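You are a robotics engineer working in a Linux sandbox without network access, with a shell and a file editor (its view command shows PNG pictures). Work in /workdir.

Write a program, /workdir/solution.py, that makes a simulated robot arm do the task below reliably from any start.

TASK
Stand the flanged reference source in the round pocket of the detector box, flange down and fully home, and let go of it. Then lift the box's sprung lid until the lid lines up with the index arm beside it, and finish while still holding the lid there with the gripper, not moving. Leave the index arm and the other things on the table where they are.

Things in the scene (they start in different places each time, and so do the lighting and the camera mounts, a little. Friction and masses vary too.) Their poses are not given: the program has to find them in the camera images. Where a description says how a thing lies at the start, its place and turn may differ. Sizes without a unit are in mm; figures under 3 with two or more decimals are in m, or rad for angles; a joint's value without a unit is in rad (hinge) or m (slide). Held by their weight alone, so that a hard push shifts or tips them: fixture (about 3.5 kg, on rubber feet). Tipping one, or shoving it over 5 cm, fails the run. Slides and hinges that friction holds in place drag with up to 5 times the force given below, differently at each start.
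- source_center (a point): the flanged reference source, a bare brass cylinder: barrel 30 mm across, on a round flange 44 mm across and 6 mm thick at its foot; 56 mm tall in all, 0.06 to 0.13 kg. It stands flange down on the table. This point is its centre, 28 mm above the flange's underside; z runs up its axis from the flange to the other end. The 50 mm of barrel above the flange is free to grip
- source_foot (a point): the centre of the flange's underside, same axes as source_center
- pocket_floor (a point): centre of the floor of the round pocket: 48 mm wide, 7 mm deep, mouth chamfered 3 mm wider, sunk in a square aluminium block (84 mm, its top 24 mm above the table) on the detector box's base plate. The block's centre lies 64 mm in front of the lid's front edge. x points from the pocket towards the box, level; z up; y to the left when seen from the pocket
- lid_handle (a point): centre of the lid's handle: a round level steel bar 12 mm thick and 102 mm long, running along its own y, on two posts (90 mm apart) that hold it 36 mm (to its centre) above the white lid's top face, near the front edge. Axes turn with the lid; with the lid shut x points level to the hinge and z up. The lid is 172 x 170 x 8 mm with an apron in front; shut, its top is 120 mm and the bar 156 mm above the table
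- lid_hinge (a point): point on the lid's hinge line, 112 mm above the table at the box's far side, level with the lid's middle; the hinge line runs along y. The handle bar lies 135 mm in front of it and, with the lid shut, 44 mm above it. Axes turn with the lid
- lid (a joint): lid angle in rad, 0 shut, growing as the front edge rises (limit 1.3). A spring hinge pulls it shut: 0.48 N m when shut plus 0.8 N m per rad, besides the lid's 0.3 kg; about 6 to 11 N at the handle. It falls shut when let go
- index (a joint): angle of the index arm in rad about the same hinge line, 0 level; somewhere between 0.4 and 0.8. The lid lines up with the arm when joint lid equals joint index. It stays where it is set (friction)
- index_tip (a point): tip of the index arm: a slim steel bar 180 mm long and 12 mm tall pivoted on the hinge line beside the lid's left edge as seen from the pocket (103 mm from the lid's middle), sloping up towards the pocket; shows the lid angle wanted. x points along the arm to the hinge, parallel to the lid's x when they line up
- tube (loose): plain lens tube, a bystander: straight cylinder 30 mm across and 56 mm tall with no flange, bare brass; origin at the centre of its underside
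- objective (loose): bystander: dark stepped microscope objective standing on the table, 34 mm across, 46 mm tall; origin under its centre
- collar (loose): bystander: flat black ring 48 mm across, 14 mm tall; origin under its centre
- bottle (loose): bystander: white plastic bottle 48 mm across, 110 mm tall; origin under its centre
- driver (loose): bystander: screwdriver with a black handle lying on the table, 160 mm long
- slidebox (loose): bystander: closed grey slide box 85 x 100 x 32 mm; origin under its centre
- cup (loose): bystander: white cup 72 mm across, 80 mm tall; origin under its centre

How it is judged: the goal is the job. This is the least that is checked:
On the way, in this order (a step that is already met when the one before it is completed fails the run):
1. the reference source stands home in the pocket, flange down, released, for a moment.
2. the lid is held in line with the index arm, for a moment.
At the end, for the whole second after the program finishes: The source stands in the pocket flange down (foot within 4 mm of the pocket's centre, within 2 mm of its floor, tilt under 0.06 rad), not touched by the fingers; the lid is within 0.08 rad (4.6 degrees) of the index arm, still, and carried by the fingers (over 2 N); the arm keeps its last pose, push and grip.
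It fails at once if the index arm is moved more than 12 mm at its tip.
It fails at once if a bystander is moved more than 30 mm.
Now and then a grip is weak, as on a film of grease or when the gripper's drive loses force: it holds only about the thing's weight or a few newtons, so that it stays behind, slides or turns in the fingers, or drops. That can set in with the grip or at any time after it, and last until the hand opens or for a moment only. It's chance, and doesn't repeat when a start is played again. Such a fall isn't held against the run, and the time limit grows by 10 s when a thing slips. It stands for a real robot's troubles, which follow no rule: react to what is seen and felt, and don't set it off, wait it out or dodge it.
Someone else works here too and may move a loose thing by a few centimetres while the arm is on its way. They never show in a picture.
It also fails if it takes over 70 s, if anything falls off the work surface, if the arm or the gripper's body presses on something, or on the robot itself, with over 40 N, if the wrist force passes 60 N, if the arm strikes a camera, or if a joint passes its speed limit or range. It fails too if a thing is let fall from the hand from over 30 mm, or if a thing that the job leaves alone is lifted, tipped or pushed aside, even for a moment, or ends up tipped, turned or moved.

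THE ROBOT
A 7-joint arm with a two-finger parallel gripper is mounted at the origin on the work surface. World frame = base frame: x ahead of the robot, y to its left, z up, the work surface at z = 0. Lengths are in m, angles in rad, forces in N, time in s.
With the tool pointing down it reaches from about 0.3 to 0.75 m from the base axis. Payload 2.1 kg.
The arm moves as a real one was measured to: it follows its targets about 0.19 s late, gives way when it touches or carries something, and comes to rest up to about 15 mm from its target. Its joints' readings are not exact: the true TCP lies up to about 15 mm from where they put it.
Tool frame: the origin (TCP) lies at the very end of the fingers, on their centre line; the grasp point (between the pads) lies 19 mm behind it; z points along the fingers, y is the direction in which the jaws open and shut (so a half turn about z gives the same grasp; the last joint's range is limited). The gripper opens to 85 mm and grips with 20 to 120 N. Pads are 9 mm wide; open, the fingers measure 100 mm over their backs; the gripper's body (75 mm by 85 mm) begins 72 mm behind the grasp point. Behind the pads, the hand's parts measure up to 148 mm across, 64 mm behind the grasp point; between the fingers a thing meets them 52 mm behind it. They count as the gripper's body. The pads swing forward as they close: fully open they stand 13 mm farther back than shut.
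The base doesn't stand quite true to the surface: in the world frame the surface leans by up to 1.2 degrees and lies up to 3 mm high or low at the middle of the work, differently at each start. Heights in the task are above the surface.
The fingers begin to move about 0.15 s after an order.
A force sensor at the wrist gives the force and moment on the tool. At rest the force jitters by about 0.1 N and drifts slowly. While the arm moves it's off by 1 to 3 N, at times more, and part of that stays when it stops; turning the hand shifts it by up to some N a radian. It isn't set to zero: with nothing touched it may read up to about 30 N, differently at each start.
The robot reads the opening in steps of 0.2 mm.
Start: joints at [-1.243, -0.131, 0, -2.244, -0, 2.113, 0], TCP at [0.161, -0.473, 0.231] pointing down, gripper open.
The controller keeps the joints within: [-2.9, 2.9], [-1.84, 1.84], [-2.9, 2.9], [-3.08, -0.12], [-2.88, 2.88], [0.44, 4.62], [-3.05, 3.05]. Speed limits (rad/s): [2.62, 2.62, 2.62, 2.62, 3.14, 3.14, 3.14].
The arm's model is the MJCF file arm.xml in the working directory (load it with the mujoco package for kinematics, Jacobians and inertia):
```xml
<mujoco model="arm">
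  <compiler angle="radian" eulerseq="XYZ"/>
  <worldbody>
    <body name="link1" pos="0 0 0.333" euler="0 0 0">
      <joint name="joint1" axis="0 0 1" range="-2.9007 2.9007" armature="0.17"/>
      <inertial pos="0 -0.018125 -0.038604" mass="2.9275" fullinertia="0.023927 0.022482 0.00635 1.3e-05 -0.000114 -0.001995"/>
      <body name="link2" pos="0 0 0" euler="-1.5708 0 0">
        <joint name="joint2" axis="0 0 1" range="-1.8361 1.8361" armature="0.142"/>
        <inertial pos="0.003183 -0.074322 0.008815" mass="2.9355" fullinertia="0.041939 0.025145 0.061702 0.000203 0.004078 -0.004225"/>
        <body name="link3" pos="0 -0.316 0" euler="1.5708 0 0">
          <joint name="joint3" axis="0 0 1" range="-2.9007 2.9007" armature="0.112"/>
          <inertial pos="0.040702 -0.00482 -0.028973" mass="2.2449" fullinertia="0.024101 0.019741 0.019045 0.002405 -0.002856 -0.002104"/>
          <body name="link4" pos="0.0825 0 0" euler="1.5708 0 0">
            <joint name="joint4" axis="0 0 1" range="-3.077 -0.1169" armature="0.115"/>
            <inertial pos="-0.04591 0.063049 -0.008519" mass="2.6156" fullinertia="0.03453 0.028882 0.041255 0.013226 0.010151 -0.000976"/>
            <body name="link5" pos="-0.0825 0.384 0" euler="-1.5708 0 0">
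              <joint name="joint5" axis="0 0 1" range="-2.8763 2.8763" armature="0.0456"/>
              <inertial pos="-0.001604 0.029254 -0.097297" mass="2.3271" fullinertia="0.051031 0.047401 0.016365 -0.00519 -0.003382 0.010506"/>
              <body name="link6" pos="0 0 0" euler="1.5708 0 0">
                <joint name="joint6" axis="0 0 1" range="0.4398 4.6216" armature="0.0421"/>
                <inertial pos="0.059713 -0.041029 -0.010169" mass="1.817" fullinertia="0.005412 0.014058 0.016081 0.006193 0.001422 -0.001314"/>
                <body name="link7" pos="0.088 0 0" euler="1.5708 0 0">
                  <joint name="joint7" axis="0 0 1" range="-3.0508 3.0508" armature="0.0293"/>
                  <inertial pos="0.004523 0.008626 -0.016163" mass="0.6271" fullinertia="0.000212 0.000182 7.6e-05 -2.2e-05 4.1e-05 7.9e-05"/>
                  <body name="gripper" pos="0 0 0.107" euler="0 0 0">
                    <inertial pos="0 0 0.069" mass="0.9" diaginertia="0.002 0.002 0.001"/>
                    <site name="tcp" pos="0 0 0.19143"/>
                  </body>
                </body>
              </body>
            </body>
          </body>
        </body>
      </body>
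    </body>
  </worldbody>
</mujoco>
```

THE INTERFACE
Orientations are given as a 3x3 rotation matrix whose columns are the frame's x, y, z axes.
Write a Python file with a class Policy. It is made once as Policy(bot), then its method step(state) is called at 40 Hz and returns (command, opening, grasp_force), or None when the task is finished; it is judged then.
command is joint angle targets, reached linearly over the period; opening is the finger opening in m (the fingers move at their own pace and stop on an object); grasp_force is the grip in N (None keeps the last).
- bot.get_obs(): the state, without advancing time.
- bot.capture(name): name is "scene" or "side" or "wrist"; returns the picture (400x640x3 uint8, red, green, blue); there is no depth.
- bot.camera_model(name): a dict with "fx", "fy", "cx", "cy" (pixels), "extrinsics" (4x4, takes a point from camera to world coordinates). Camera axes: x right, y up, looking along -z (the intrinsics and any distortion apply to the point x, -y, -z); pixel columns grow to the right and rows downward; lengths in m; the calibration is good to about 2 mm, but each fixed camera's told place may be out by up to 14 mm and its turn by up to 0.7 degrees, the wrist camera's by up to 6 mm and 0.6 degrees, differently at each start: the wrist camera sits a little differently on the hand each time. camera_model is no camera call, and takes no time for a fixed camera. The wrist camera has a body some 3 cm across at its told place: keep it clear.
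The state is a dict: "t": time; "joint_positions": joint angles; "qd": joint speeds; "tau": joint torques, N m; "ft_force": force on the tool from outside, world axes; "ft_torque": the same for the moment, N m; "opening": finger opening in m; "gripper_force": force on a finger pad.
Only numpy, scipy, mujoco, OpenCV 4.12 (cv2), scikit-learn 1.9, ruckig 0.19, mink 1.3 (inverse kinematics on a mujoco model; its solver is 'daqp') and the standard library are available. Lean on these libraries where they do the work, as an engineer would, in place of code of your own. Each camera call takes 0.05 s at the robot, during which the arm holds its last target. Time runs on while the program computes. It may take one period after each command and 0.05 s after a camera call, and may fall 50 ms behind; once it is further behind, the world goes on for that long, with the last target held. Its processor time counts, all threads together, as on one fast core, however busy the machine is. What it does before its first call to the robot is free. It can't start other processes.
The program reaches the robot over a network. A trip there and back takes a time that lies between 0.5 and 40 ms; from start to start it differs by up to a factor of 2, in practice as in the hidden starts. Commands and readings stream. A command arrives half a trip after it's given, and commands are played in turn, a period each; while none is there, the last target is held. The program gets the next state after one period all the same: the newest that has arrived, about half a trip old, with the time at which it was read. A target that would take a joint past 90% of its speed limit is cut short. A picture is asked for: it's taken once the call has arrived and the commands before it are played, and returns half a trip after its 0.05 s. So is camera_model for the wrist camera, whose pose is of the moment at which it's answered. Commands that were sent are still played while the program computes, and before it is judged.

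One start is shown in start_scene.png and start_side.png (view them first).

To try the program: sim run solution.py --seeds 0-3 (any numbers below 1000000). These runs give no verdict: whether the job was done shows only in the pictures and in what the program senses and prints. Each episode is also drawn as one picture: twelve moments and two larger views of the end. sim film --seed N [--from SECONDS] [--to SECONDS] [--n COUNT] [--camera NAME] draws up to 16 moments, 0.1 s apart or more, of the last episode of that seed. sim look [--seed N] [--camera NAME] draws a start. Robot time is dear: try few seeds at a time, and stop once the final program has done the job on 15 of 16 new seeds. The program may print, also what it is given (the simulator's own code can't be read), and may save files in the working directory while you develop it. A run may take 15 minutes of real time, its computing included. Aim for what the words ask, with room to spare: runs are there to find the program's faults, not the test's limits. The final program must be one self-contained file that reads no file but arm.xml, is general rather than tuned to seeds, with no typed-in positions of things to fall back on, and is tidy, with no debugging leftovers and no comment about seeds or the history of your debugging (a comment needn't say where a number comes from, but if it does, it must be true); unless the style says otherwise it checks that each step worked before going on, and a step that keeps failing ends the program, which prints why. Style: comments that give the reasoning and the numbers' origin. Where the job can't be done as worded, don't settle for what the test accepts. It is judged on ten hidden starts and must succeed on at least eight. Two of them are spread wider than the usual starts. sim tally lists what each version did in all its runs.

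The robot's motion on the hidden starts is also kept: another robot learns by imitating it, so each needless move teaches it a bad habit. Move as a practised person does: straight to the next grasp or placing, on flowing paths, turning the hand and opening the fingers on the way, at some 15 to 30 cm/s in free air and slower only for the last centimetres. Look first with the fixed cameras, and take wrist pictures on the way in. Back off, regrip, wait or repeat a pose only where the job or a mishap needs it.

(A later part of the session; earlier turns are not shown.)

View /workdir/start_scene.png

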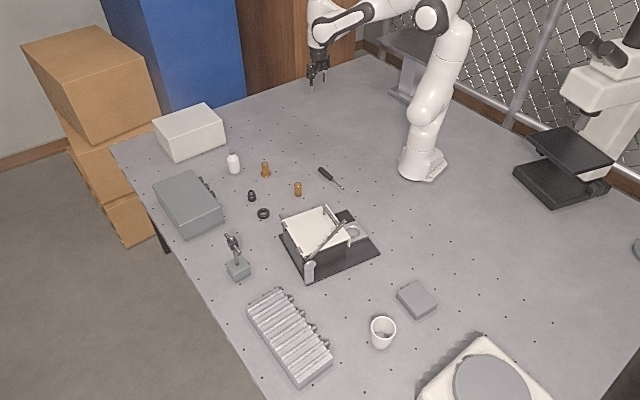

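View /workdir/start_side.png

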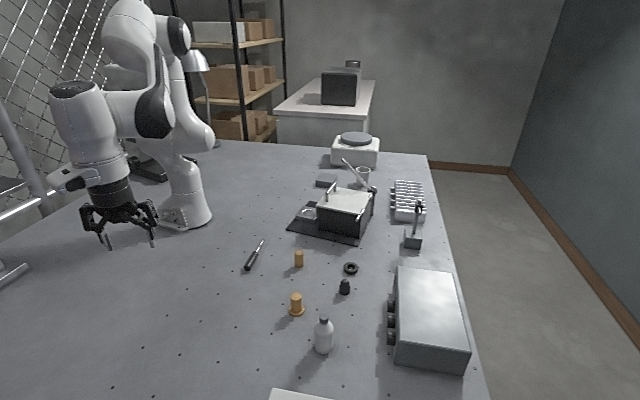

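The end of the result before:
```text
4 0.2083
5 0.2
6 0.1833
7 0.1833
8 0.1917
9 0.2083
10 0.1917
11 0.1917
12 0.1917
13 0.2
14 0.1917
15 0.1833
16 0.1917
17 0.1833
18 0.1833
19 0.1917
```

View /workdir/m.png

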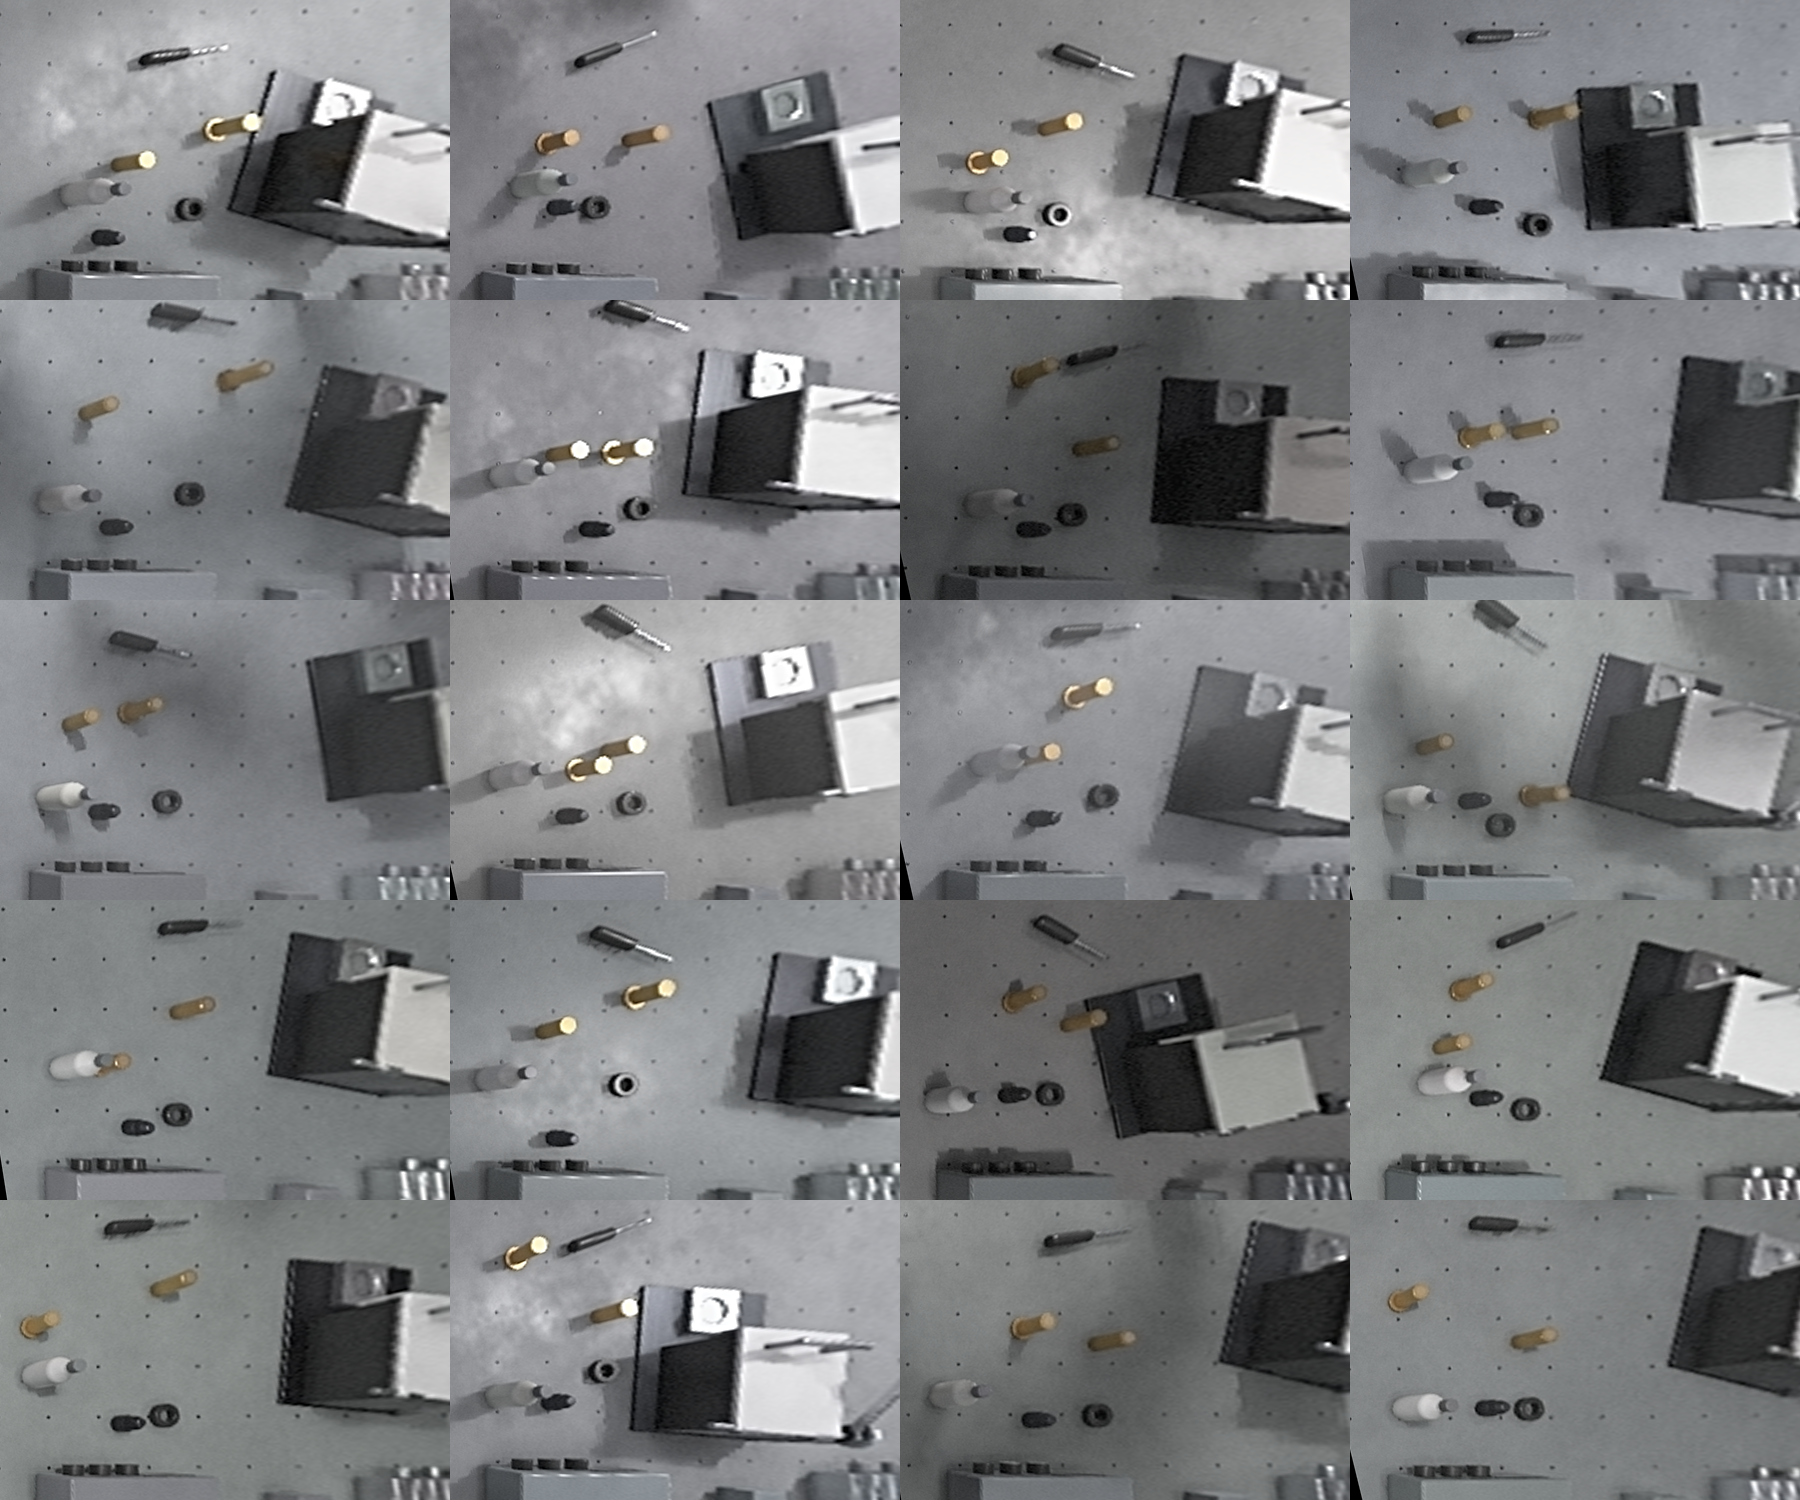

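```bash
cd /workdir; cat > base.py <<'E'
import numpy as np, cv2, mujoco
from scipy.spatial.transform import Rotation as Rot
def rect(im,cm,z,xs,ys):
    Y,X=np.meshgrid(ys,xs);P=np.stack([X,Y,X*0+z],-1);E=cm['extrinsics']
    p=(P-E[:3,3])@E[:3,:3]
    return cv2.remap(im,(cm['cx']+cm['fx']*p[...,0]/-p[...,2]).astype('f4'),(cm['cy']-cm['fy']*p[...,1]/-p[...,2]).astype('f4'),cv2.INTER_LINEAR,borderMode=cv2.BORDER_REPLICATE)
def coarse(d):
    c=.006;xs=np.arange(.25,.95,c);ys=np.arange(-.5,.6,c)
    g=[np.log(rect(cv2.cvtColor(d[k][0],cv2.COLOR_RGB2GRAY),d[k][1],.12,xs,ys).astype('f4')+30) for k in('scene','side')]
    g=np.minimum(*[a-np.median(a) for a in g])
    k=np.arange(-25,26)*c;Y,X=np.meshgrid(k,k);best=(-9,)
    for a in np.arange(-.78,.78,.06):
        r=np.maximum(abs(X*np.cos(a)+Y*np.sin(a)),abs(-X*np.sin(a)+Y*np.cos(a)))
        i=r<.082;o=(r>.086)&(r<.105);K=(i/i.sum()-o/o.sum()).astype('f4')
        s=cv2.filter2D(g,-1,K);_,m,_,l=cv2.minMaxLoc(s)
        best=max(best,(m,xs[l[1]],ys[l[0]],a))
    return best
class Arm:
    def __init__(s):
        s.m=mujoco.MjModel.from_xml_path('arm.xml');s.d=mujoco.MjData(s.m)
    def fk(s,q):
        s.d.qpos[:]=q;mujoco.mj_kinematics(s.m,s.d);return s.d.site_xpos[0].copy(),s.d.site_xmat[0].reshape(3,3).copy()
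    def ik(s,q,p,R):
        q=q.copy();J=np.zeros((6,7))
        for _ in range(4):
            p0,R0=s.fk(q);mujoco.mj_comPos(s.m,s.d);mujoco.mj_jacSite(s.m,s.d,J[:3],J[3:],0)
            e=np.r_[p-p0,Rot.from_matrix(R@R0.T).as_rotvec()]
            q+=J.T@np.linalg.solve(J@J.T+1e-5*np.eye(6),e)
        return q
def down(yaw): return Rot.from_euler('z',yaw).as_matrix()@np.diag([1,-1,-1.])
E
python -c "
from base import *;import pickle,time
for i in range(20):
    d=pickle.load(open(f'data/start{i}.pkl','rb'));t=time.process_time();print(i,np.round(coarse(d),3),time.process_time()-t)
"
```

```text
0 [ 0.657  0.622  0.034 -0.3  ] 0.14193696899999997
1 [0.589 0.634 0.118 0.24 ] 0.03907190199999999
2 [0.621 0.592 0.064 0.   ] 0.038020920999999985
3 [0.604 0.61  0.022 0.   ] 0.03860279099999997
4 [ 0.624  0.604  0.154 -0.3  ] 0.03757583699999989
5 [ 0.803  0.574  0.028 -0.12 ] 0.03787933600000004
6 [ 0.702  0.616  0.064 -0.06 ] 0.03806739700000006
7 [ 0.693  0.574  0.196 -0.18 ] 0.03974252800000011
8 [ 0.423  0.568  0.214 -0.66 ] 0.0380074749999999
9 [0.535 0.562 0.124 0.12 ] 0.036375665
10 [ 0.582  0.61   0.106 -0.24 ] 0.037172536000000145
11 [ 0.604  0.586  0.004 -0.3  ] 0.03635000700000002
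12 [ 0.59   0.55   0.112 -0.18 ] 0.03630558599999989
13 [ 0.747  0.58   0.172 -0.18 ] 0.03624939699999996
14 [ 0.45   0.634 -0.026  0.3  ] 0.036464754999999904
15 [ 0.66   0.562  0.1   -0.3  ] 0.03677893599999993
16 [ 0.561  0.586  0.166 -0.12 ] 0.03755169799999991
17 [ 0.599  0.652 -0.062 -0.18 ] 0.03530369600000016
18 [ 0.747  0.514  0.214 -0.24 ] 0.03703644699999997
19 [ 0.609  0.52   0.22  -0.3  ] 0.03614846599999999
```

```bash
cd /workdir; (cat base.py; cat <<'E'
import pickle
class Policy:
    def __init__(s,bot): s.bot=bot;s.a=Arm();s.g=None;s.log=[];s.pics=[];s.op=.085
    def step(s,st):
        s.st=st
        if s.g is None: s.q=st['joint_positions'].copy();s.g=s.run()
        try: next(s.g)
        except StopIteration:
            fn='data/p_%d.pkl'%int(s.d['scene'][0].astype(int).sum());pickle.dump((s.d,s.log,s.pics),open(fn,'wb'));print(fn);return None
        s.log.append((st,s.q.copy(),s.op));return s.q,s.op,40
    def pic(s,tag):
        a=s.bot.get_obs();im=s.bot.capture('wrist');b=s.bot.get_obs();s.pics.append((tag,im,a,b))
    def go(s,p,R,T,hold=.6,mid=False):
        p0,R0=s.a.fk(s.q);w=Rot.from_matrix(R@R0.T).as_rotvec();n=int(T*40)
        for i in range(1,n+1):
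            u=i/n;u=u**3*(10-15*u+6*u*u);s.q=s.a.ik(s.q,p0+u*(p-p0),Rot.from_rotvec(w*u).as_matrix()@R0);yield
            if mid and i==int(n*.75): s.pic('mid')
        for i in range(int(hold*40)): yield
        s.pic('still');print(np.round((s.a.fk(s.st['joint_positions'])[0]-p)*1e3,1),np.round(s.st['joint_positions']-s.q,4),s.st['ft_force'].round(1))
    def run(s):
        s.d={c:(s.bot.capture(c),s.bot.camera_model(c)) for c in('scene','side','wrist')}
        _,x,y,a=coarse(s.d);B=Rot.from_euler('z',a).as_matrix();o=np.array([x,y,0]);L=lambda *p:o+B@np.array(p)
        yield from s.go(np.array([.47,-.3,.2]),down(-.5),1.8,mid=True)
        s.op=.06
        yield from s.go(L(-.15,-.1,.28),down(a),1.5)
        s.op=.04
        yield from s.go(L(-.15,0,.2),down(a),1.,mid=True)
        s.op=.03
        yield from s.go(L(-.16,0,.1),down(a),1.)
        s.op=.0
        yield from s.go(L(-.13,0,.26),down(a),1.)
        s.op=.04
        yield from s.go(L(-.03,-.03,.3),down(a+1.57),1.5)
        Rt=B@Rot.from_euler('y',-.6).as_matrix()@down(1.57)
        yield from s.go(L(-.11,0,.24),Rt,1.3)
E
) > probe1.py; sim run probe1.py --seeds 0-1 >o.txt;sim run probe1.py --seeds 6 >>o.txt; cat o.txt;python - <<'E'
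import re,os,pickle,cv2,numpy as np
t=open('o.txt').read()
for s,f in re.findall(r'seed (\d+):.*?(data/p_\d+.pkl)',t,re.S):
    os.rename(f,f'data/probe{s}.pkl')
    p=[x[1] for x in pickle.load(open(f'data/probe{s}.pkl','rb'))[2]]
    cv2.imwrite(f'm{s}.png',np.vstack([np.hstack(p[i*3:i*3+3]) for i in range(3)])[...,::-1])
E
```

View /workdir/m0.png

View /workdir/m6.png

```text
seed 0: ran (15.38 s)
  peaks (forces smoothed over 0.04 s; joint_speed as a share of its limit): {'wrist_N': 1.73, 'joint_speed': 0.59}
  printed:
    [-3.8  6.6 -0.1] [ 0.0016 -0.0185 -0.0022 -0.022   0.0227  0.0026  0.0063] [ 2.2  5.2 -8.6]
    [ 4.8 -4.8 -0.7] [ 0.0015  0.0179  0.0004  0.0113 -0.0261  0.0088 -0.0069] [ 2.1  4.9 -8.5]
    [-5.9 -0.9  0.7] [-0.0046 -0.0152 -0.0047 -0.0079  0.0289 -0.0155 -0.0341] [ 2.2  4.9 -8.6]
    [-4.3  0.5  1.3] [ 0.0148 -0.0086 -0.0169  0.0004  0.0305 -0.0192 -0.0334] [ 2.4  4.9 -8.3]
    [ 2.6 -2.9 -2.3] [ 0.009   0.003  -0.0007 -0.0066 -0.0297  0.0189  0.0269] [ 2.2  4.8 -8.7]
    [-2.   3.7 -3. ] [ 0.0029 -0.0193 -0.0094 -0.0294  0.0278  0.0266  0.0054] [ 2.1  4.4 -8.6]
    [ 1.4  0.8 -3.3] [ 0.0024  0.024  -0.0111  0.0186 -0.0243 -0.0221 -0.0074] [ 2.4  4.3 -8.4]
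    data/p_94700195.pkl
seed 1: ran (15.41 s)
  peaks (forces smoothed over 0.04 s; joint_speed as a share of its limit): {'wrist_N': 1.68, 'joint_speed': 0.55}
  printed:
    [-3.8  6.6 -0.1] [ 0.0016 -0.0184 -0.0022 -0.022   0.0227  0.0026  0.0063] [ 0.9 -4.4 -2.3]
    [ 1.8 -4.2 -5.2] [ 0.0054  0.0025  0.0004 -0.0137 -0.0268  0.0256  0.024 ] [ 0.8 -4.4 -2.3]
    [-1.8 -6.4  3.1] [-0.003  -0.0025 -0.0033  0.0087 -0.0181 -0.0226 -0.0152] [ 0.8 -4.3 -2.2]
    [-3.5  0.6  1.2] [ 0.0066 -0.0055 -0.0097  0.0024  0.0309 -0.0185 -0.0343] [ 1.  -4.3 -2.2]
    [ 2.9 -3.1 -1.9] [ 0.0049  0.0005  0.0016 -0.0074 -0.0279  0.0194  0.0255] [ 0.9 -4.4 -2.1]
    [-3.3  1.4 -3. ] [-0.0046 -0.0224 -0.0087 -0.0327  0.0304  0.0268  0.0036] [ 0.5 -4.6 -2.3]
    [ 2.  1. -5.] [-0.0184  0.0201  0.0075  0.018  -0.0327 -0.0225  0.0298] [ 0.4 -4.  -2.6]
    data/p_104224655.pkl
seed 0 drawn, picture: /workdir/pics/film_22_0.png
seed 1 drawn, picture: /workdir/pics/film_22_1.png
2 run
seed 6: ran (15.36 s)
  peaks (forces smoothed over 0.04 s; joint_speed as a share of its limit): {'wrist_N': 1.62, 'joint_speed': 0.57}
  printed:
    [-3.7  6.6 -0.1] [ 0.0015 -0.0184 -0.0022 -0.0219  0.0227  0.0026  0.0062] [-3.   6.8  0.8]
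    [ 5.5 -3.8 -0.9] [ 0.0043  0.0195  0.0017  0.0128 -0.0299  0.0094  0.0263] [-2.9  6.4  0.8]
    [-2.8 -4.9  2.7] [-0.0045 -0.0053 -0.0039  0.0054 -0.0071 -0.0217 -0.02  ] [-3.1  6.9  0.7]
    [-3.9  1.4  1.5] [ 0.0157 -0.0078 -0.0173  0.0007  0.0308 -0.0189 -0.0333] [-3.1  6.7  1.2]
    [ 2.8 -4.  -2.2] [ 0.0013  0.002   0.0048 -0.0063 -0.028   0.0191  0.025 ] [-2.9  6.6  0.7]
    [-2.5  2.8 -2.9] [-0.0097 -0.0196  0.0017 -0.0305  0.0286  0.0262  0.0044] [-3.1  6.3  0.8]
    [ 1.8  0.5 -4.7] [-0.016   0.0198  0.0069  0.0185 -0.0327 -0.0209  0.0315] [-2.9  6.2  0.8]
    data/p_64924566.pkl
seed 6 drawn, picture: /workdir/pics/film_23_6.png
1 run
```

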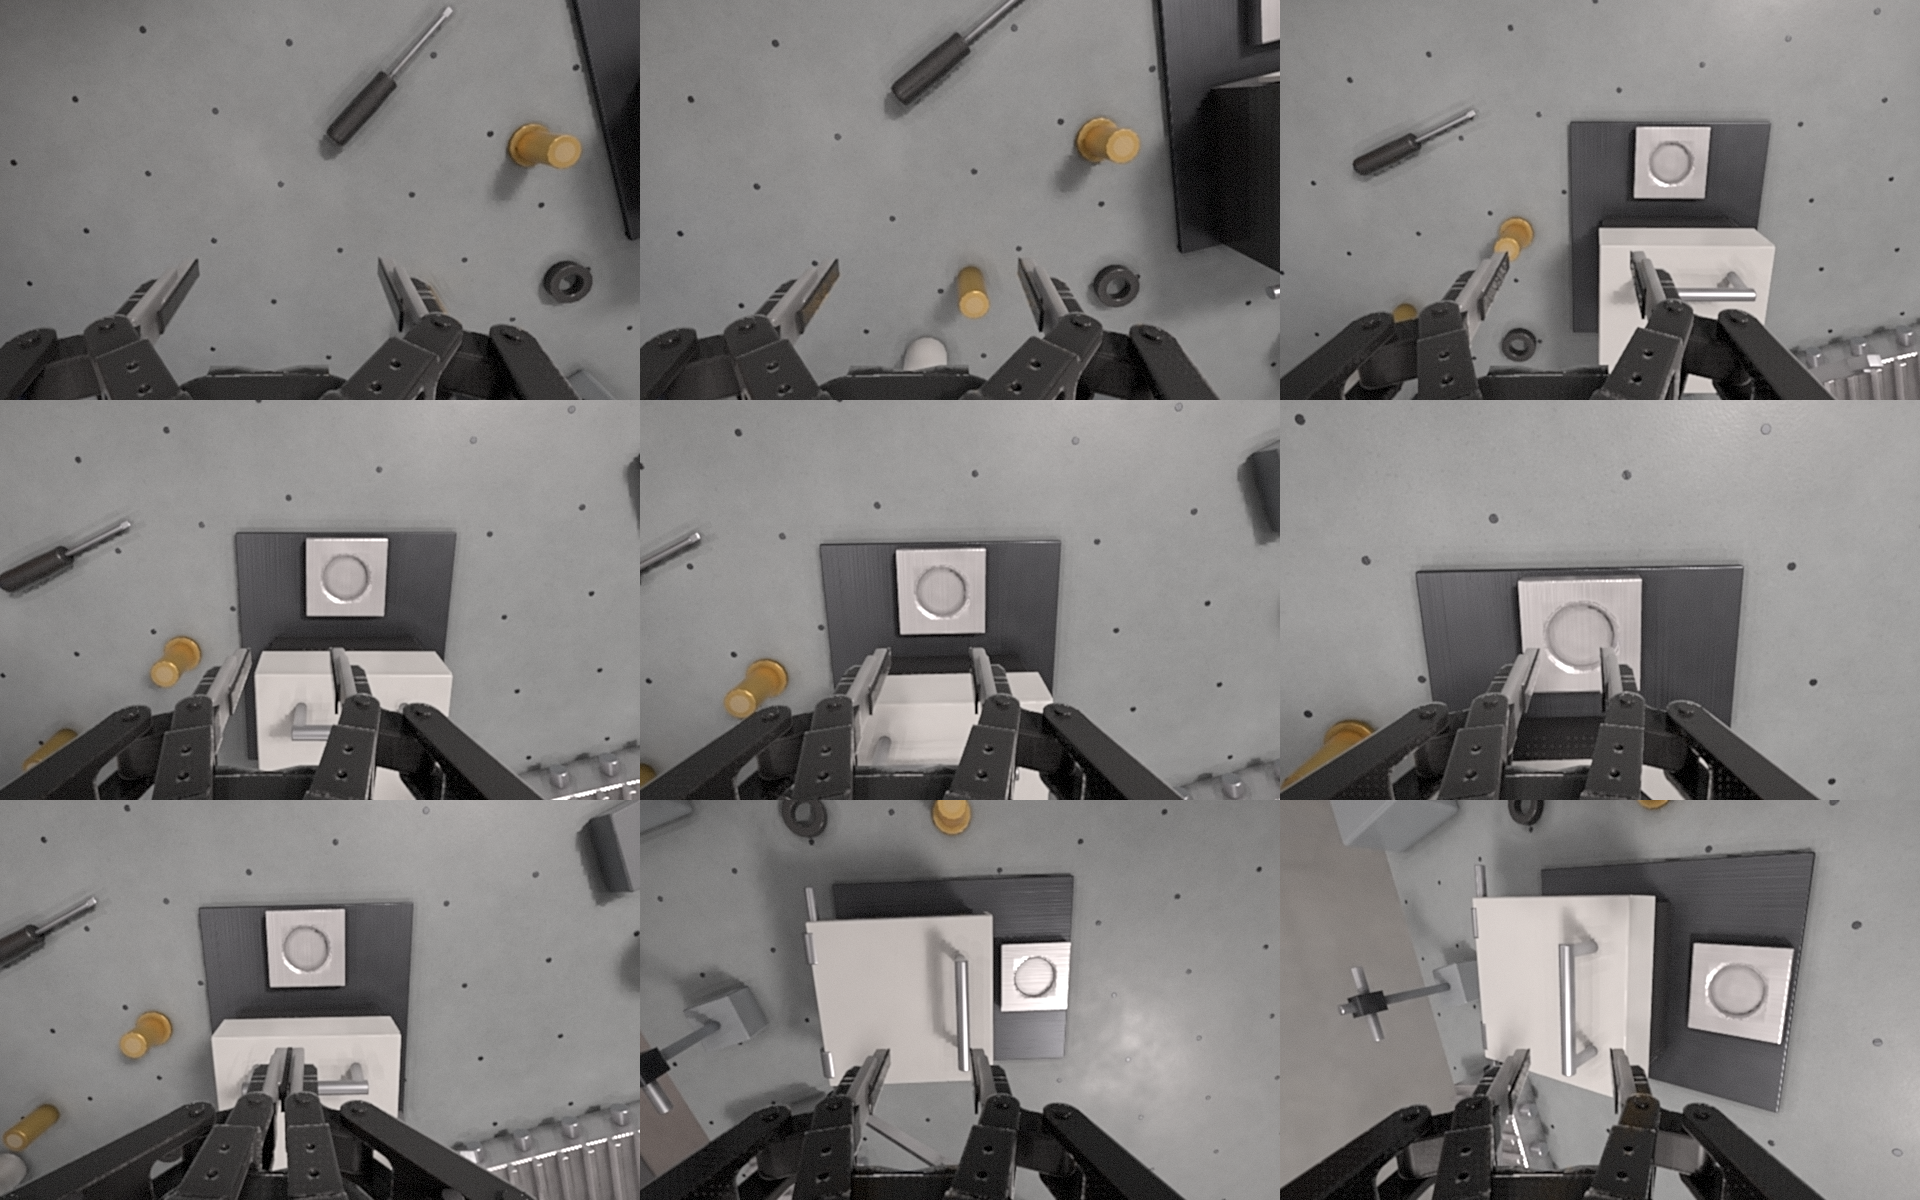

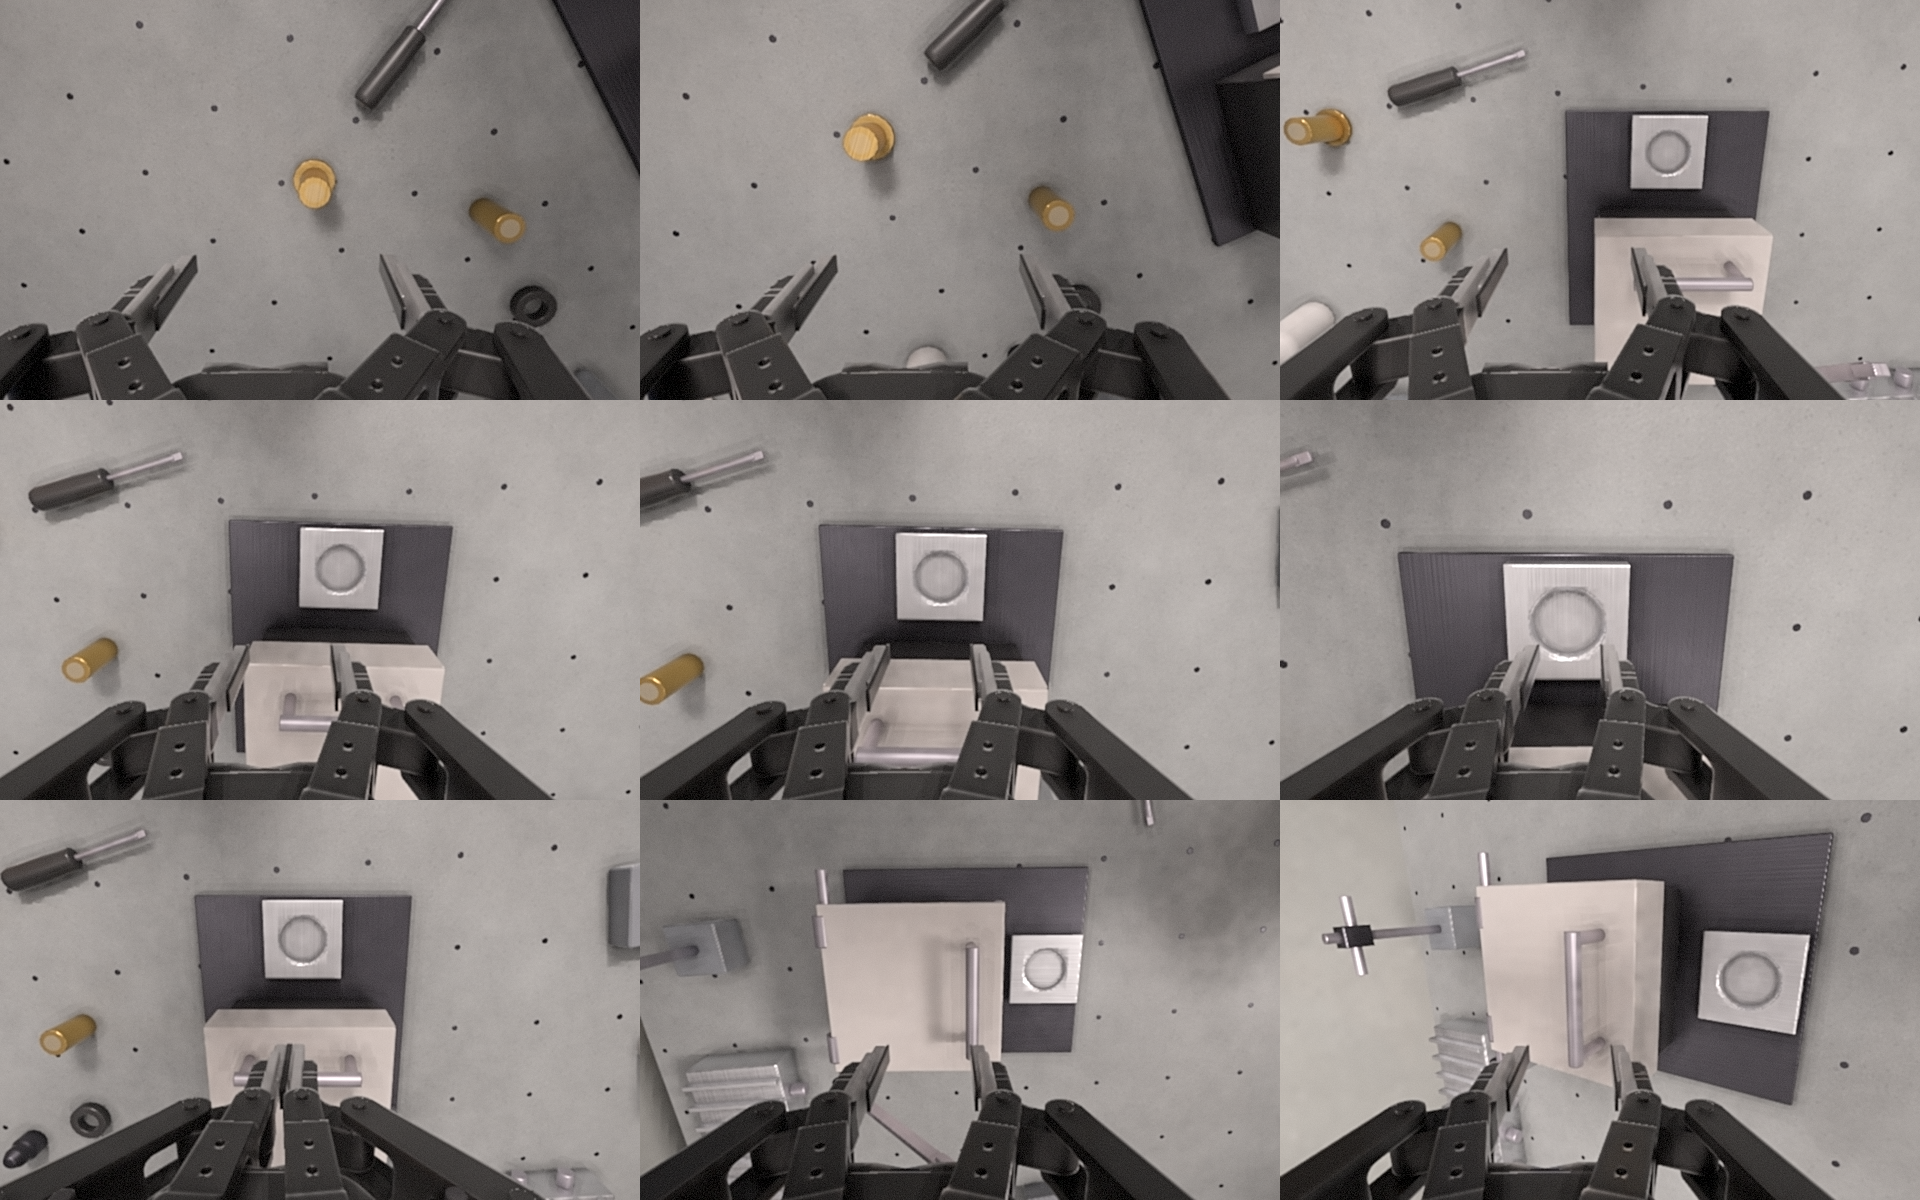

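```bash
cd /workdir; ls . data; python -c "import matplotlib; print('mpl')"; cat > t2.py <<'E'
import pickle,numpy as np,mujoco,cv2
np.set_printoptions(precision=3,suppress=True,linewidth=160)
m=mujoco.MjModel.from_xml_path('arm.xml');D=mujoco.MjData(m)
d,log,pics=pickle.load(open('data/probe0.pkl','rb'))
t=np.array([l[0]['t'] for l in log]);q=np.array([l[0]['joint_positions'] for l in log]);qd=np.array([l[0]['qd'] for l in log]);tau=np.array([l[0]['tau'] for l in log]);c=np.array([l[1] for l in log])
g=[]
for a in q:
    D.qpos[:]=a;mujoco.mj_forward(m,D);g.append(D.qfrc_bias.copy())
g=np.array(g)
print([(p[0],round(p[2]['t'],3),round(p[3]['t'],3)) for p in pics]);print(np.diff(t)[:110])
im=np.full((1400,1800,3),255,'u1')
for j in range(7):
    y0=100+200*j;cv2.line(im,(0,y0),(1800,y0),(200,200,200))
    for v,col in(((c-q)[:,j]*800,(255,0,0)),(qd[:,j]*150,(0,160,0)),((tau-g)[:,j]*30,(0,0,255))):
        cv2.polylines(im,[np.c_[t*125,y0-np.clip(v,-99,99)].astype('i4')],False,col,1,cv2.LINE_AA)
cv2.imwrite('m.png',im)
print([(round(l[0]['t'],2),round(l[0]['opening'],4),l[2]) for l in log[95:125]])
print([p[2]['opening'] for p in pics],[p[2]['gripper_force'] for p in pics])
E
python t2.py
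```

View /workdir/m.png

```text
.:
arm.xml
base.py
data
m.png
m0.png
m1.png
m6.png
o.txt
pics
probe0.py
probe1.py
start_scene.png
start_side.png
t0.py
t1.py

data:
probe0.pkl
probe1.pkl
probe6.pkl
start0.pkl
start1.pkl
start10.pkl
start11.pkl
start12.pkl
start13.pkl
start14.pkl
start15.pkl
start16.pkl
start17.pkl
start18.pkl
start19.pkl
start2.pkl
start3.pkl
start4.pkl
start5.pkl
start6.pkl
start7.pkl
start8.pkl
start9.pkl
[('mid', 1.55, 1.617), ('still', 2.667, 2.733), ('still', 4.833, 4.892), ('mid', 5.642, 5.708), ('still', 6.558, 6.625), ('still', 8.225, 8.283), ('still', 9.883, 9.95), ('still', 12.05, 12.117), ('still', 14.017, 14.075)]
[0.225 0.025 0.025 0.025 0.025 0.025 0.025 0.025 0.025 0.025 0.025 0.025 0.025 0.025 0.025 0.025 0.025 0.025 0.025 0.025 0.025 0.025 0.025 0.025 0.025 0.025
 0.025 0.025 0.025 0.025 0.025 0.025 0.025 0.025 0.025 0.025 0.025 0.025 0.025 0.025 0.025 0.025 0.025 0.025 0.025 0.025 0.025 0.025 0.025 0.025 0.025 0.025
 0.025 0.025 0.092 0.025 0.025 0.025 0.025 0.025 0.025 0.025 0.025 0.025 0.025 0.025 0.025 0.025 0.025 0.025 0.025 0.025 0.025 0.025 0.025 0.025 0.025 0.025
 0.025 0.025 0.025 0.025 0.025 0.025 0.025 0.025 0.025 0.025 0.025 0.025 0.025 0.025 0.025 0.025 0.025 0.025 0.092 0.025 0.025 0.025 0.025 0.025 0.025 0.025
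 0.025 0.025 0.025 0.025 0.025 0.025]
[(2.64, 0.0851, 0.085), (2.67, 0.0851, 0.06), (2.76, 0.0851, 0.06), (2.78, 0.0851, 0.06), (2.81, 0.0851, 0.06), (2.83, 0.0851, 0.06), (2.86, 0.0851, 0.06), (2.88, 0.0851, 0.06), (2.91, 0.0845, 0.06), (2.93, 0.0815, 0.06), (2.96, 0.0779, 0.06), (2.98, 0.0741, 0.06), (3.01, 0.0703, 0.06), (3.03, 0.0665, 0.06), (3.06, 0.0629, 0.06), (3.08, 0.0605, 0.06), (3.11, 0.0601, 0.06), (3.13, 0.0601, 0.06), (3.16, 0.0599, 0.06), (3.18, 0.0599, 0.06), (3.21, 0.0599, 0.06), (3.23, 0.0599, 0.06), (3.26, 0.0599, 0.06), (3.28, 0.0599, 0.06), (3.31, 0.0599, 0.06), (3.33, 0.0599, 0.06), (3.36, 0.0599, 0.06), (3.38, 0.0599, 0.06), (3.41, 0.0599, 0.06), (3.43, 0.0599, 0.06)]
[0.08505, 0.08505, 0.059913, 0.040068, 0.040068, 0.030051, 0.0, 0.040068, 0.040068] [0.0, 0.0, 0.0, 0.0, 0.0, 0.0, 0.0, 0.0, 0.0]
Traceback (most recent call last):
  File "<string>", line 1, in <module>
    import matplotlib; print('mpl')
    ^^^^^^^^^^^^^^^^^
ModuleNotFoundError: No module named 'matplotlib'
```

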